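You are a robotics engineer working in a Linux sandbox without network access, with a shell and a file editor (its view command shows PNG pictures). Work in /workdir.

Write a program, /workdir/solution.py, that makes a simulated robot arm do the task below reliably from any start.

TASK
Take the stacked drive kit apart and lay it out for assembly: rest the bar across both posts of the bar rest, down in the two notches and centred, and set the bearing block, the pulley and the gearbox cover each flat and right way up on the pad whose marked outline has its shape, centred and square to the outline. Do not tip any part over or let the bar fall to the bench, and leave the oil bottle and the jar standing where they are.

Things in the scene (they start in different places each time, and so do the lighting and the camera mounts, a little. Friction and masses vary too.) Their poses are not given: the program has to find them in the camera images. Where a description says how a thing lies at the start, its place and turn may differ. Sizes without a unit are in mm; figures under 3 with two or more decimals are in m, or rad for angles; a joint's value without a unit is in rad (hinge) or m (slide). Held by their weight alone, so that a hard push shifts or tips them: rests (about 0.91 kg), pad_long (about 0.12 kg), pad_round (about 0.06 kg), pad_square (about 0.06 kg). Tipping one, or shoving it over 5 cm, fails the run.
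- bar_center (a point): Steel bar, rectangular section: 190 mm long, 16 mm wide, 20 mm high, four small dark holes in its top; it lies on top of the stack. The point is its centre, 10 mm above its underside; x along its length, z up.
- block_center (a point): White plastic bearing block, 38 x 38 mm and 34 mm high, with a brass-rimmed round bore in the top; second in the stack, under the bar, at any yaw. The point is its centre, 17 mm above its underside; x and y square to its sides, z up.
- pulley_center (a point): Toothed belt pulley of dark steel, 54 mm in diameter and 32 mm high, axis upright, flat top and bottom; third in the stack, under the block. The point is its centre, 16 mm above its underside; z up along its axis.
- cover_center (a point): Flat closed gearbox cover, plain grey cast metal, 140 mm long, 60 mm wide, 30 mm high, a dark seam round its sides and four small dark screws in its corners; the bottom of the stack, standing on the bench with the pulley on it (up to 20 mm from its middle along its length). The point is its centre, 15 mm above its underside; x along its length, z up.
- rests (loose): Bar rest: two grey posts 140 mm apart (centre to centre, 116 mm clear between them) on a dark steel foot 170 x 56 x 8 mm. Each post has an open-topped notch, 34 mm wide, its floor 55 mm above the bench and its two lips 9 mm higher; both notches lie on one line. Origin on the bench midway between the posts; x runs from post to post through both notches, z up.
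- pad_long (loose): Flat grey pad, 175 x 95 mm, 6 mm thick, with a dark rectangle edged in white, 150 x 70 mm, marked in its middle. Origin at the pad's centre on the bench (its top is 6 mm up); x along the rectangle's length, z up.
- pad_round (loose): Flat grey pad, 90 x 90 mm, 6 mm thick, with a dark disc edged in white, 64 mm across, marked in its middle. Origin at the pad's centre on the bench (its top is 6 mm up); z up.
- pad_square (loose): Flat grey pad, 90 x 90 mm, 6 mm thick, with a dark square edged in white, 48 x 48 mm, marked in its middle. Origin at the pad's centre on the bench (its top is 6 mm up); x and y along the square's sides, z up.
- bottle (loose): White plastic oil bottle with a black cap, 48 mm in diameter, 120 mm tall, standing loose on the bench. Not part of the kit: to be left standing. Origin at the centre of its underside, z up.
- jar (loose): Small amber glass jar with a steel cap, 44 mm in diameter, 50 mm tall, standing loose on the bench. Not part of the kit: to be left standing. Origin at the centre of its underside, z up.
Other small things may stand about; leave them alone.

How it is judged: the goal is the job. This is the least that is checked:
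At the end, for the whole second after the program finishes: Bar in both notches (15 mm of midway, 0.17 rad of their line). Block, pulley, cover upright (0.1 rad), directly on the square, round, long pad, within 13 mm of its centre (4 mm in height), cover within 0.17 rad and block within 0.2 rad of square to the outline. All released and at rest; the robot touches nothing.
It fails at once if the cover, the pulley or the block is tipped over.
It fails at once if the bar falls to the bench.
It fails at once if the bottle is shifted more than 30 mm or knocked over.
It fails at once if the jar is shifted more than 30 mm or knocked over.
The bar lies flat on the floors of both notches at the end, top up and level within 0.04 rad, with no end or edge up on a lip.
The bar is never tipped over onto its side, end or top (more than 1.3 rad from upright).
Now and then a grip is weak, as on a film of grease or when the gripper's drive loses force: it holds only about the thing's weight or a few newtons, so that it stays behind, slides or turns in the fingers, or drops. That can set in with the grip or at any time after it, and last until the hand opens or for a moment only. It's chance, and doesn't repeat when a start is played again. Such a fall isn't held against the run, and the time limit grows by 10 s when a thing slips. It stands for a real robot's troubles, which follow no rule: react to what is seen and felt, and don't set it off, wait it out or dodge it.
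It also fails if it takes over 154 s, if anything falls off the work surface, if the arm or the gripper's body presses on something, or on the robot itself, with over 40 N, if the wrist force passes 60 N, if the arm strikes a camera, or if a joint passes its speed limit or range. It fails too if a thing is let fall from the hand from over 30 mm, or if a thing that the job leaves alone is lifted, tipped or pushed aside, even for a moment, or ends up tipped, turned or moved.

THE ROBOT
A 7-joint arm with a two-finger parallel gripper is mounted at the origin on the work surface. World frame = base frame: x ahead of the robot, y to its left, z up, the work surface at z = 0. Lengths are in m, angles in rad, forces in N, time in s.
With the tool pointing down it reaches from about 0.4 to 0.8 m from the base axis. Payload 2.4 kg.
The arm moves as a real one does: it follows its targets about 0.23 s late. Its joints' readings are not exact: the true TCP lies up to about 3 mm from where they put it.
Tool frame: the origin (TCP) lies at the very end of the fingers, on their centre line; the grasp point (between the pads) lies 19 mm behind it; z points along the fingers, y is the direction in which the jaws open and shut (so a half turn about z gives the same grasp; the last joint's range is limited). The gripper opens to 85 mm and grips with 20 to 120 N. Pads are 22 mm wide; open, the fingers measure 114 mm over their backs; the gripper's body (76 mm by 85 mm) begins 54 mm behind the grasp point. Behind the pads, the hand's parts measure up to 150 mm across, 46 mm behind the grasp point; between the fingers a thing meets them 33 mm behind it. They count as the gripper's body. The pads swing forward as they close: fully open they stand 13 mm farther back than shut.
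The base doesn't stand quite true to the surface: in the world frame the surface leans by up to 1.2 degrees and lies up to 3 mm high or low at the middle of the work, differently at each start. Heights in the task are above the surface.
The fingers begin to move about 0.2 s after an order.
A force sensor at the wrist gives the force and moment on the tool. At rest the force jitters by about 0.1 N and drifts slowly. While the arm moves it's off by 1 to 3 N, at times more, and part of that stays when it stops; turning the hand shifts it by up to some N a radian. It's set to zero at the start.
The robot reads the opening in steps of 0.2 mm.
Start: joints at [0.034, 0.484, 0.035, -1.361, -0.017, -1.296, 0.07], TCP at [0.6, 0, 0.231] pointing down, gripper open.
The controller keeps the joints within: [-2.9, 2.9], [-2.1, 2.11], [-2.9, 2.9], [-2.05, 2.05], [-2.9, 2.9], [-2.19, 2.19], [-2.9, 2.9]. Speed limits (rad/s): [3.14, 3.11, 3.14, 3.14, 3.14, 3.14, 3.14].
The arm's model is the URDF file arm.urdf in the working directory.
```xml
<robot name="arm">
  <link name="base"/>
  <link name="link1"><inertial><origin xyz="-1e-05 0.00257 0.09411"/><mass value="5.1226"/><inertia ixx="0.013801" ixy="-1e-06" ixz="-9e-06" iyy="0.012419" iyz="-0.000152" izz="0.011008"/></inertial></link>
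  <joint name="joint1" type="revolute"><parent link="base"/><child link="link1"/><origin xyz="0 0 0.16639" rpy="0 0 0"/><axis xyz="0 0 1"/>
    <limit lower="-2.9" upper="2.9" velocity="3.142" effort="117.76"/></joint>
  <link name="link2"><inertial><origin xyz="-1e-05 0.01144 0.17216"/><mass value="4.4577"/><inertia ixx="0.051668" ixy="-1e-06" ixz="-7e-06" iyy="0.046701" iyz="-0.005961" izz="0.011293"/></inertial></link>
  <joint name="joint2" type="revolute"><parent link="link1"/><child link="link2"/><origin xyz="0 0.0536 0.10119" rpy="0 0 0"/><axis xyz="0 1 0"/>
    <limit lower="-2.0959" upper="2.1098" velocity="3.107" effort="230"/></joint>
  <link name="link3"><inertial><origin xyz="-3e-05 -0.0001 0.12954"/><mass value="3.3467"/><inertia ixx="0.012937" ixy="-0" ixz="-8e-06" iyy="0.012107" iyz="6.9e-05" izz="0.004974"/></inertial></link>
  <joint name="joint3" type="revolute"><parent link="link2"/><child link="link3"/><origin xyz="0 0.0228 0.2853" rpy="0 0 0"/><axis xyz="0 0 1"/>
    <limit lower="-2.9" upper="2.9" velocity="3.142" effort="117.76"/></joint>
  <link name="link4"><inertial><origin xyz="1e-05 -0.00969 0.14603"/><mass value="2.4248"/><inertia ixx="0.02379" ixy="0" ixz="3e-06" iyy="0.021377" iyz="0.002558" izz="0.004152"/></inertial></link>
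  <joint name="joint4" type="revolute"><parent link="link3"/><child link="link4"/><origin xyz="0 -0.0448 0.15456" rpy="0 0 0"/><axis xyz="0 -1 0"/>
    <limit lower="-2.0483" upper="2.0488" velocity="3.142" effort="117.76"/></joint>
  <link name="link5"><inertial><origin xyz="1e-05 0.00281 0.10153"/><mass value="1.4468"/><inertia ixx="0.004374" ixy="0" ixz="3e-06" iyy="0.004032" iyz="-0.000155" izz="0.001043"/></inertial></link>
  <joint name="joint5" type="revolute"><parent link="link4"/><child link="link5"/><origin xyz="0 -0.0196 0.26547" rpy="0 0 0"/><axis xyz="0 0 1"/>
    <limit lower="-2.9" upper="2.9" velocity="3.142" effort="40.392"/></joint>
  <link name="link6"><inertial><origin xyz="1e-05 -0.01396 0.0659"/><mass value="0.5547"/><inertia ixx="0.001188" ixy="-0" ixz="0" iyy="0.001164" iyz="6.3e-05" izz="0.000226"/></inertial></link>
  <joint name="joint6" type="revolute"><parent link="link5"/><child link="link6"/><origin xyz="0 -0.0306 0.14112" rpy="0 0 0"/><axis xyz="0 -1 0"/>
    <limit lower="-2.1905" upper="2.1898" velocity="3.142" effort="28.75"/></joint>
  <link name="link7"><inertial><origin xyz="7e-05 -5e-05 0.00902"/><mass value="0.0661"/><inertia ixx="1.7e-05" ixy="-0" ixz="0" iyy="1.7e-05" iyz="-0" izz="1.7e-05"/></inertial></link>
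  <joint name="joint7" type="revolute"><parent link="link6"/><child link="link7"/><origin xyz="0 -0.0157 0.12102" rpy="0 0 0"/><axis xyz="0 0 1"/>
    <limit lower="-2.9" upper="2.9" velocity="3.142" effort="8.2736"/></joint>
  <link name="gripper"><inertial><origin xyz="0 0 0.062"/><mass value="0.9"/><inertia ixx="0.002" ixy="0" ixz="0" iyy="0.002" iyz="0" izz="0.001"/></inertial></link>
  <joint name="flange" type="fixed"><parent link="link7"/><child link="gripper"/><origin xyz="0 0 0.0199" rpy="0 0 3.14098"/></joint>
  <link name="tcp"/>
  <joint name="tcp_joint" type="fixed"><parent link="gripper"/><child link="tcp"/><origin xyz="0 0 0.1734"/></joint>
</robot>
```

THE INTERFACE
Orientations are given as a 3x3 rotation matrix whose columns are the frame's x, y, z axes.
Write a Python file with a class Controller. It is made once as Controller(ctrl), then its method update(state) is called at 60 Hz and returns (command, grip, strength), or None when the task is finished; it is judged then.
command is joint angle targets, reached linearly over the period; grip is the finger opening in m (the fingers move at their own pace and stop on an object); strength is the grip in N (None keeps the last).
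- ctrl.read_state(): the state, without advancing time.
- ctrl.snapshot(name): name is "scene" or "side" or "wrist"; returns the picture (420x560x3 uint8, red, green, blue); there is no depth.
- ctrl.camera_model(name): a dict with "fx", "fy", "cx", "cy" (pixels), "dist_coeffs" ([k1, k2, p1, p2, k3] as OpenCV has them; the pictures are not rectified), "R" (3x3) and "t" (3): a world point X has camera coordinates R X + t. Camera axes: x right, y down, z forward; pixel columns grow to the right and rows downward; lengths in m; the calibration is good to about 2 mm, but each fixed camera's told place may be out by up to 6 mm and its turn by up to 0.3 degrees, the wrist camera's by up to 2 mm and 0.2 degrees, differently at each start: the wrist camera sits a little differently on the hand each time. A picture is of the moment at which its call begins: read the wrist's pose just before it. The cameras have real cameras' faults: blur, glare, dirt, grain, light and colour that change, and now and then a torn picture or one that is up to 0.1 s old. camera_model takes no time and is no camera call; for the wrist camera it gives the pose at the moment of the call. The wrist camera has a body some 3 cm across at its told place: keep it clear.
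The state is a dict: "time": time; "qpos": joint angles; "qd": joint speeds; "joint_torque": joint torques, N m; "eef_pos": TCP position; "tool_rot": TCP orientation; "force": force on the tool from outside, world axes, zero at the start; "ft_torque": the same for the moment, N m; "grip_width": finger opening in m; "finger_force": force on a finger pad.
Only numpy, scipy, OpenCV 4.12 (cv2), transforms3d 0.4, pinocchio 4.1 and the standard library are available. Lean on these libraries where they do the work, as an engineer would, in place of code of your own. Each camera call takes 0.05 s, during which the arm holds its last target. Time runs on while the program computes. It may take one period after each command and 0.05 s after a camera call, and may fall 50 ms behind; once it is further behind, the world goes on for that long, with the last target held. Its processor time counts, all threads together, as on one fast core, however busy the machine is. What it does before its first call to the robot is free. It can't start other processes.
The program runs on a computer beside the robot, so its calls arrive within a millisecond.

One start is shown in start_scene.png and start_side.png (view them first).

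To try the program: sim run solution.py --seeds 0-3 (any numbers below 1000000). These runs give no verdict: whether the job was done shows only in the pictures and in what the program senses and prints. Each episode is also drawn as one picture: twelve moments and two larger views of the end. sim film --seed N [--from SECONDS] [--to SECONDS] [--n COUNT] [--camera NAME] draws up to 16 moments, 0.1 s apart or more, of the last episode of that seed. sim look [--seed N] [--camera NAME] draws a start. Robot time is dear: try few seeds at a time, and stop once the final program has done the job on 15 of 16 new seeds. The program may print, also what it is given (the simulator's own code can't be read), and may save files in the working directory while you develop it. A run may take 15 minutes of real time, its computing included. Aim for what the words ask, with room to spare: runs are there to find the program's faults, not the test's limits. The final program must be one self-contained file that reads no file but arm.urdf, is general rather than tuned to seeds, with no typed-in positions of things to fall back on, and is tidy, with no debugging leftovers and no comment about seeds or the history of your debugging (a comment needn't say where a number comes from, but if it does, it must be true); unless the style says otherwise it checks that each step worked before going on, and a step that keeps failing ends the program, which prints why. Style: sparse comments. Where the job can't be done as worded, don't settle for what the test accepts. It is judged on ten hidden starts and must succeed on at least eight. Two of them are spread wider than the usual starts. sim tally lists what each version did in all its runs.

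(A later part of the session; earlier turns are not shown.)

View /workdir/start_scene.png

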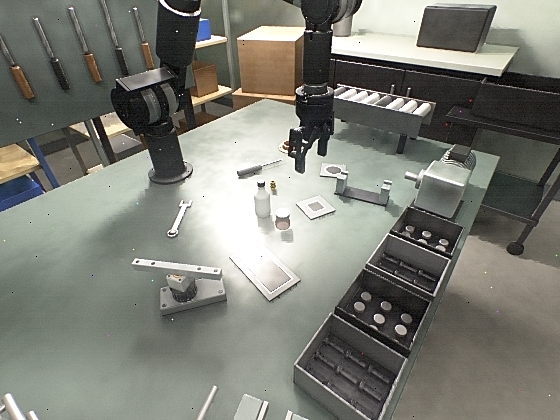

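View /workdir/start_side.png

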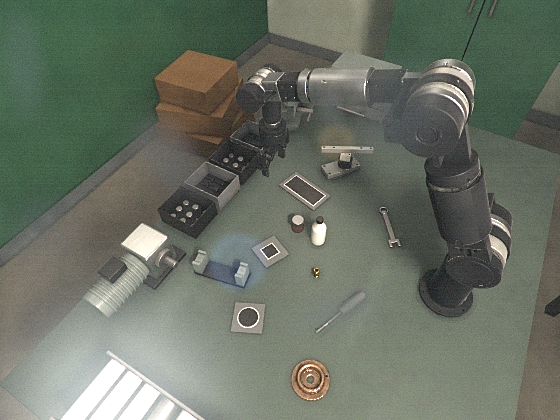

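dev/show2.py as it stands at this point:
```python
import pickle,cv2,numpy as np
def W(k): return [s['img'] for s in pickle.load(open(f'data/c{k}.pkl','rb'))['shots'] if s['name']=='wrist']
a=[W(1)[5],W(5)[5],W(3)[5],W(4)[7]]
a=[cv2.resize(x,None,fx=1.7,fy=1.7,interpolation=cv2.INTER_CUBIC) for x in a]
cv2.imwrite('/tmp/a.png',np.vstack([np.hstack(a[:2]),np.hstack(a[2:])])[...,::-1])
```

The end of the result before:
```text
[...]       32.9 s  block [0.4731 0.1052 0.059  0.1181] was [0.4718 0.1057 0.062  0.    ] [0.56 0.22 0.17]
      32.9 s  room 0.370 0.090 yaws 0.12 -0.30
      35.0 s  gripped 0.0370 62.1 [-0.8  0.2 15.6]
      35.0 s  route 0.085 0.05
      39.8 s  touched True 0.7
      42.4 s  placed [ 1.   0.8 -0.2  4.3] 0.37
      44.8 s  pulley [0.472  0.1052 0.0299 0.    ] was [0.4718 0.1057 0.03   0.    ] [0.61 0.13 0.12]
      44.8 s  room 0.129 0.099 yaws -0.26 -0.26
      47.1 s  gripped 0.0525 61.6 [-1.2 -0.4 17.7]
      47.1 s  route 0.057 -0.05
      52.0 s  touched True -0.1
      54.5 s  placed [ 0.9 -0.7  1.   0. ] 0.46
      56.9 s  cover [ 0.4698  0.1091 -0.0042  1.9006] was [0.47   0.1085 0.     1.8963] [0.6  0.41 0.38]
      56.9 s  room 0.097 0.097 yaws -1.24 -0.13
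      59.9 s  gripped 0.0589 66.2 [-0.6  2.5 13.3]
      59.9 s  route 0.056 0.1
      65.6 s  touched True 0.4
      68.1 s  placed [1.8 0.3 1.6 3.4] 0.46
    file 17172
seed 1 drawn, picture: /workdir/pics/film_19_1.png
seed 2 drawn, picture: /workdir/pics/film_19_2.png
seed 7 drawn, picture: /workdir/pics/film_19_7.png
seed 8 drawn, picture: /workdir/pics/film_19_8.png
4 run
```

View /workdir/pics/film_19_1.png

```bash
cd /workdir; cat > dev/sheet.py <<'E'
import sys,pickle,cv2,numpy as np
D=pickle.load(open(sys.argv[1],'rb')); S=D['shots']
idx=eval(sys.argv[2]); idx=[i for i in idx if i<len(S)]; n=int(sys.argv[3]); o=[]
for i in idx:
    im=S[i]['img'].copy(); cv2.putText(im,f"{i} {S[i]['tag']} {S[i]['st']['time']:.1f}",(5,410),0,.6,(255,255,0),2); o.append(im)
while len(o)%n: o.append(o[0]*0)
im=np.vstack([np.hstack(o[i:i+n]) for i in range(0,len(o),n)])[...,::-1]
f=min(1,1700/im.shape[1]); cv2.imwrite('/tmp/a.png',cv2.resize(im,None,fx=f,fy=f,interpolation=cv2.INTER_AREA))
E
python dev/sheet.py data/e1.pkl "[9,11,13,15,17,19,21,23,25,27,29,31,33,35,37,39]" 4
python - <<'E'
import pickle,numpy as np
np.set_printoptions(precision=2,suppress=True)
D=pickle.load(open('/workdir/data/e8.pkl','rb'))
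for st,tool,g,h in D['log'][::4]:
    if 19.8<st['time']<23 or 25.8<st['time']<28.5: print('%.2f z %.1f cmd %.1f w %.1f ff %.1f'%(st['time'],st['eef_pos'][2]*1e3,tool[2,3]*1e3,st['grip_width']*1e3,st['finger_force']),st['force'],st['ft_torque'])
E
```

View /tmp/a.png

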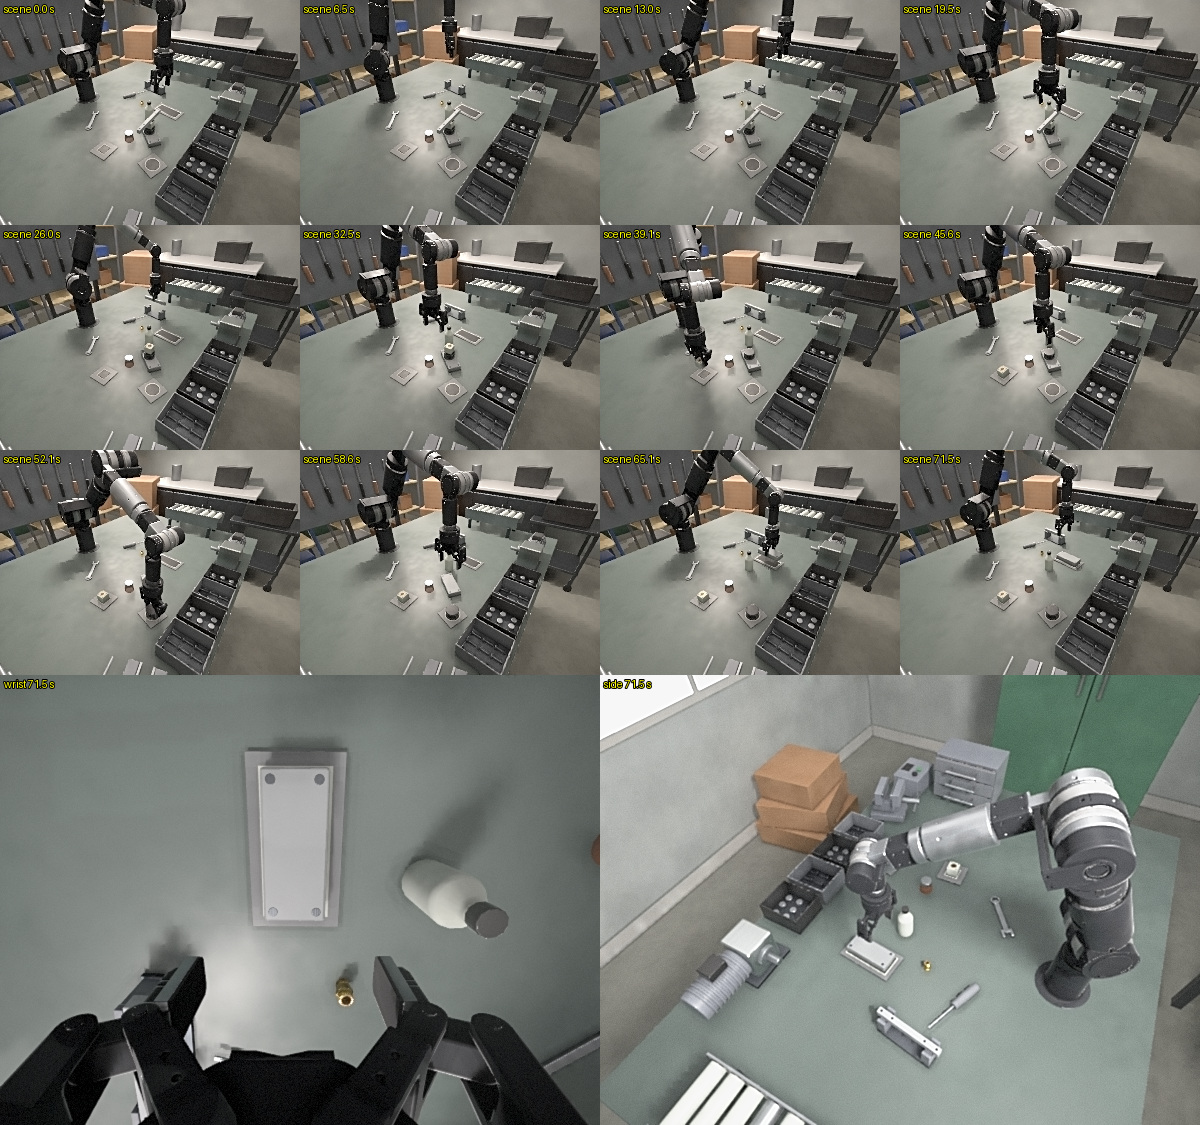

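```text
19.85 z 121.1 cmd 103.1 w 46.0 ff 0.0 [-0.25  1.28  0.25] [ 0.   -0.01  0.  ]
19.92 z 113.6 cmd 103.1 w 46.0 ff 0.0 [-0.1   1.03  0.15] [0.01 0.   0.  ]
19.98 z 108.8 cmd 103.1 w 46.0 ff 0.0 [-0.11  0.75 -0.5 ] [-0.01  0.    0.01]
20.05 z 106.4 cmd 103.1 w 46.0 ff 0.0 [-0.4   1.15  0.15] [ 0.   -0.    0.01]
20.12 z 105.2 cmd 103.1 w 46.0 ff 0.0 [-0.25  0.74  0.28] [ 0.01 -0.    0.01]
20.18 z 104.6 cmd 103.1 w 46.0 ff 0.0 [-0.16  0.58  0.15] [ 0.   -0.01  0.01]
20.25 z 104.3 cmd 103.1 w 46.0 ff 0.0 [-0.19  0.54  0.08] [ 0. -0.  0.]
20.37 z 103.8 cmd 103.1 w 46.0 ff 0.0 [-0.07  0.46  0.24] [0. 0. 0.]
20.43 z 103.6 cmd 103.1 w 46.0 ff 0.0 [-0.53  0.75  0.16] [0.01 0.   0.01]
20.50 z 103.4 cmd 103.1 w 46.0 ff 0.0 [-0.51  0.68  0.13] [ 0.   -0.    0.01]
20.57 z 103.3 cmd 103.1 w 37.6 ff 0.0 [-0.43  0.55 -0.02] [-0.   -0.01 -0.  ]
20.63 z 103.3 cmd 103.1 w 27.8 ff 0.0 [-0.18  0.53 -0.  ] [0.   0.   0.01]
20.70 z 103.2 cmd 103.1 w 17.7 ff 1.0 [-0.7   0.46  0.95] [ 0.15 -0.13 -0.01]
20.77 z 103.4 cmd 103.1 w 14.4 ff 61.4 [-1.35  0.22 15.03] [-0.07  0.1   0.  ]
20.83 z 103.4 cmd 103.1 w 14.4 ff 61.3 [-1.05  0.43 15.78] [-0.02  0.19 -0.01]
20.95 z 103.4 cmd 103.5 w 14.4 ff 61.3 [-1.13  0.32 15.67] [-0.06  0.19 -0.  ]
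21.02 z 103.4 cmd 106.9 w 14.4 ff 61.3 [-1.13  0.29 15.76] [-0.05  0.19 -0.  ]
21.08 z 103.4 cmd 112.9 w 14.4 ff 61.1 [-0.86  0.37 12.96] [-0.07  0.11  0.01]
21.15 z 103.6 cmd 118.5 w 14.4 ff 59.0 [-0.31  0.42 -2.9 ] [ 0.   -0.02  0.01]
21.22 z 105.4 cmd 121.0 w 14.4 ff 59.0 [ 0.09 -0.26 -2.91] [-0.01  0.03  0.01]
21.28 z 109.4 cmd 121.1 w 14.4 ff 59.0 [ 0.06 -0.09 -2.01] [-0.02  0.02  0.  ]
21.35 z 114.1 cmd 121.1 w 14.4 ff 59.0 [-0.81  1.65 -2.52] [-0.   -0.01  0.01]
21.42 z 117.5 cmd 121.1 w 14.4 ff 59.0 [-0.15  0.54 -2.27] [-0.   -0.02  0.01]
21.48 z 119.3 cmd 121.1 w 14.4 ff 59.0 [-0.55  0.31 -2.23] [-0.   -0.01 -0.01]
21.55 z 120.0 cmd 121.1 w 14.4 ff 59.0 [-0.42  0.62 -2.21] [-0.01 -0.   -0.  ]
21.62 z 120.3 cmd 121.1 w 14.4 ff 59.0 [-0.47  0.61 -2.7 ] [-0.  0.  0.]
21.73 z 120.6 cmd 121.1 w 14.4 ff 59.0 [-0.45  0.56 -2.57] [-0.01 -0.    0.01]
21.80 z 120.7 cmd 121.1 w 14.4 ff 59.0 [-0.35  0.55 -2.5 ] [-0.01 -0.    0.  ]
21.87 z 120.8 cmd 121.1 w 14.4 ff 59.0 [-0.46  0.61 -2.5 ] [-0.   -0.02  0.01]
21.93 z 120.9 cmd 121.1 w 14.4 ff 59.0 [-0.42  0.55 -2.41] [-0.01  0.    0.01]
22.00 z 121.0 cmd 121.1 w 14.4 ff 59.0 [-0.26  0.69 -2.49] [-0.01  0.    0.  ]
22.07 z 121.2 cmd 121.1 w 14.4 ff 59.0 [ 0.03  0.83 -2.9 ] [ 0.03  0.01 -0.  ]
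22.13 z 121.6 cmd 121.1 w 14.4 ff 59.0 [-0.19  0.93 -2.8 ] [ 0.02 -0.03  0.01]
22.20 z 121.6 cmd 121.1 w 14.4 ff 59.0 [-0.24 -0.02 -2.14] [0.02 0.01 0.01]
22.27 z 121.5 cmd 121.2 w 14.4 ff 59.0 [-0.31  1.25 -2.66] [ 0.02 -0.    0.  ]
22.33 z 121.3 cmd 121.2 w 14.4 ff 59.0 [ 0.4   0.48 -2.6 ] [ 0.02 -0.    0.  ]
22.40 z 121.3 cmd 121.2 w 14.4 ff 59.0 [ 0.08  0.76 -2.22] [ 0.02 -0.01 -0.  ]
22.47 z 121.3 cmd 121.2 w 14.4 ff 59.0 [-0.38  0.94 -3.12] [ 0.03 -0.01  0.01]
22.53 z 121.3 cmd 121.2 w 14.4 ff 59.0 [-0.2   2.33 -3.33] [ 0.02 -0.01  0.01]
22.60 z 121.4 cmd 121.3 w 14.4 ff 59.0 [ 0.61  2.62 -2.51] [ 0.02 -0.01  0.01]
22.67 z 121.4 cmd 121.3 w 14.4 ff 59.0 [ 0.41  1.93 -1.71] [ 0.04 -0.    0.  ]
22.73 z 121.4 cmd 121.3 w 14.4 ff 59.0 [-0.82  0.05 -2.62] [ 0.04 -0.   -0.  ]
22.80 z 121.4 cmd 121.3 w 14.4 ff 59.0 [ 0.09 -0.72 -2.92] [ 0.04 -0.01 -0.  ]
22.87 z 121.5 cmd 121.3 w 14.4 ff 59.0 [ 0.88  0.96 -4.32] [0.03 0.   0.01]
22.93 z 121.5 cmd 121.4 w 14.4 ff 59.0 [ 0.3   1.25 -2.04] [0.03 0.01 0.  ]
25.85 z 91.1 cmd 68.0 w 14.4 ff 59.0 [-0.32 -0.43 -1.72] [-0.    0.01 -0.  ]
25.92 z 82.4 cmd 67.4 w 14.4 ff 59.0 [-0.03 -0.05 -2.31] [-0.  0. -0.]
25.98 z 75.7 cmd 67.4 w 14.4 ff 59.0 [ 0.72  0.38 -2.14] [ 0.    0.   -0.01]
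26.05 z 71.6 cmd 67.4 w 14.4 ff 59.0 [ 0.62  0.37 -2.92] [ 0.01  0.01 -0.  ]
26.12 z 69.6 cmd 67.4 w 14.4 ff 59.0 [-0.13  0.3  -2.55] [ 0.   -0.01 -0.  ]
26.18 z 68.9 cmd 67.4 w 14.4 ff 59.0 [ 0.05  0.11 -2.19] [0. 0. 0.]
26.25 z 68.7 cmd 67.4 w 14.4 ff 59.0 [-0.17 -0.1  -2.65] [ 0.   -0.01 -0.  ]
26.37 z 68.3 cmd 67.4 w 14.4 ff 59.0 [ 0.18  0.18 -2.43] [-0.01 -0.   -0.  ]
26.43 z 68.1 cmd 67.4 w 14.4 ff 59.0 [ 0.25  0.17 -2.38] [-0. -0.  0.]
26.50 z 67.9 cmd 67.1 w 14.4 ff 59.0 [ 0.34  0.32 -2.17] [ 0. -0. -0.]
26.57 z 67.7 cmd 66.6 w 14.4 ff 59.0 [ 0.08  0.29 -2.34] [ 0.01  0.01 -0.01]
26.63 z 67.6 cmd 66.1 w 14.4 ff 59.0 [ 0.24 -0.   -2.31] [ 0.    0.01 -0.01]
26.70 z 67.3 cmd 65.5 w 14.4 ff 59.0 [ 0.15  0.34 -2.04] [-0.    0.01  0.  ]
26.77 z 66.8 cmd 65.0 w 14.4 ff 59.0 [-0.05  0.09 -2.13] [ 0.    0.01 -0.01]
26.83 z 66.3 cmd 64.5 w 14.4 ff 59.0 [ 0.22  0.35 -2.38] [ 0. -0. -0.]
26.90 z 65.8 cmd 63.9 w 14.4 ff 59.0 [-0.11  0.43 -2.22] [ 0.    0.01 -0.  ]
26.97 z 65.2 cmd 63.4 w 14.4 ff 59.0 [-0.15  0.01 -2.43] [-0.    0.01 -0.01]
27.03 z 64.7 cmd 62.9 w 14.4 ff 59.0 [ 0.08  0.12 -2.23] [-0.01 -0.   -0.  ]
27.10 z 64.2 cmd 62.3 w 14.4 ff 59.0 [ 0.1  -0.21 -2.08] [ 0.    0.01 -0.  ]
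27.17 z 63.7 cmd 61.8 w 14.4 ff 59.0 [ 0.24  0.08 -2.21] [-0.01  0.   -0.01]
27.23 z 63.1 cmd 61.3 w 14.4 ff 59.0 [ 0.12  0.07 -2.23] [-0.01 -0.   -0.  ]
27.30 z 62.6 cmd 60.7 w 14.4 ff 59.1 [ 0.66  0.27 -1.48] [0.01 0.04 0.  ]
27.37 z 62.4 cmd 60.2 w 14.4 ff 59.6 [-0.24  0.83  2.54] [ 0.15  0.26 -0.01]
27.43 z 62.4 cmd 62.4 w 14.4 ff 59.8 [-1.18  1.37  4.04] [ 0.21  0.37 -0.  ]
27.50 z 62.3 cmd 62.4 w 14.4 ff 59.9 [-1.15  0.99  4.47] [ 0.19  0.41 -0.  ]
27.57 z 62.4 cmd 62.4 w 14.4 ff 59.9 [-1.21  0.99  4.49] [ 0.19  0.41 -0.  ]
27.63 z 62.4 cmd 62.4 w 14.4 ff 59.9 [-1.17  1.    4.51] [0.19 0.41 0.  ]
27.70 z 62.3 cmd 62.4 w 14.4 ff 59.9 [-1.19  1.02  4.54] [ 0.19  0.41 -0.02]
27.77 z 62.4 cmd 62.4 w 14.4 ff 59.9 [-1.14  1.02  4.49] [ 0.2   0.4  -0.01]
27.83 z 62.1 cmd 62.4 w 20.2 ff 0.0 [0.32 0.08 0.22] [-0.02 -0.01 -0.  ]
27.90 z 62.0 cmd 62.4 w 30.2 ff 0.0 [0.05 0.09 0.24] [-0.  0. -0.]
27.97 z 62.0 cmd 62.4 w 40.1 ff 0.0 [0.07 0.04 0.2 ] [-0.    0.01 -0.  ]
28.03 z 62.0 cmd 62.4 w 45.8 ff 0.0 [0.1  0.13 0.11] [-0.01 -0.   -0.01]
28.10 z 62.0 cmd 62.4 w 46.0 ff 0.0 [ 0.05 -0.06  0.17] [ 0.01 -0.   -0.  ]
28.17 z 62.0 cmd 62.5 w 46.0 ff 0.0 [0.19 0.03 0.13] [ 0. -0. -0.]
28.23 z 62.0 cmd 65.7 w 46.0 ff 0.0 [0.   0.04 0.08] [-0.    0.    0.01]
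28.30 z 62.0 cmd 74.9 w 46.0 ff 0.0 [ 0.1  -0.14  0.02] [ 0.01 -0.01 -0.01]
28.37 z 62.1 cmd 90.4 w 46.0 ff 0.0 [ 0.35 -0.03 -1.15] [-0.01 -0.   -0.01]
28.43 z 64.7 cmd 109.7 w 46.0 ff 0.0 [-0.15  0.72 -2.05] [ 0.01  0.01 -0.01]
```

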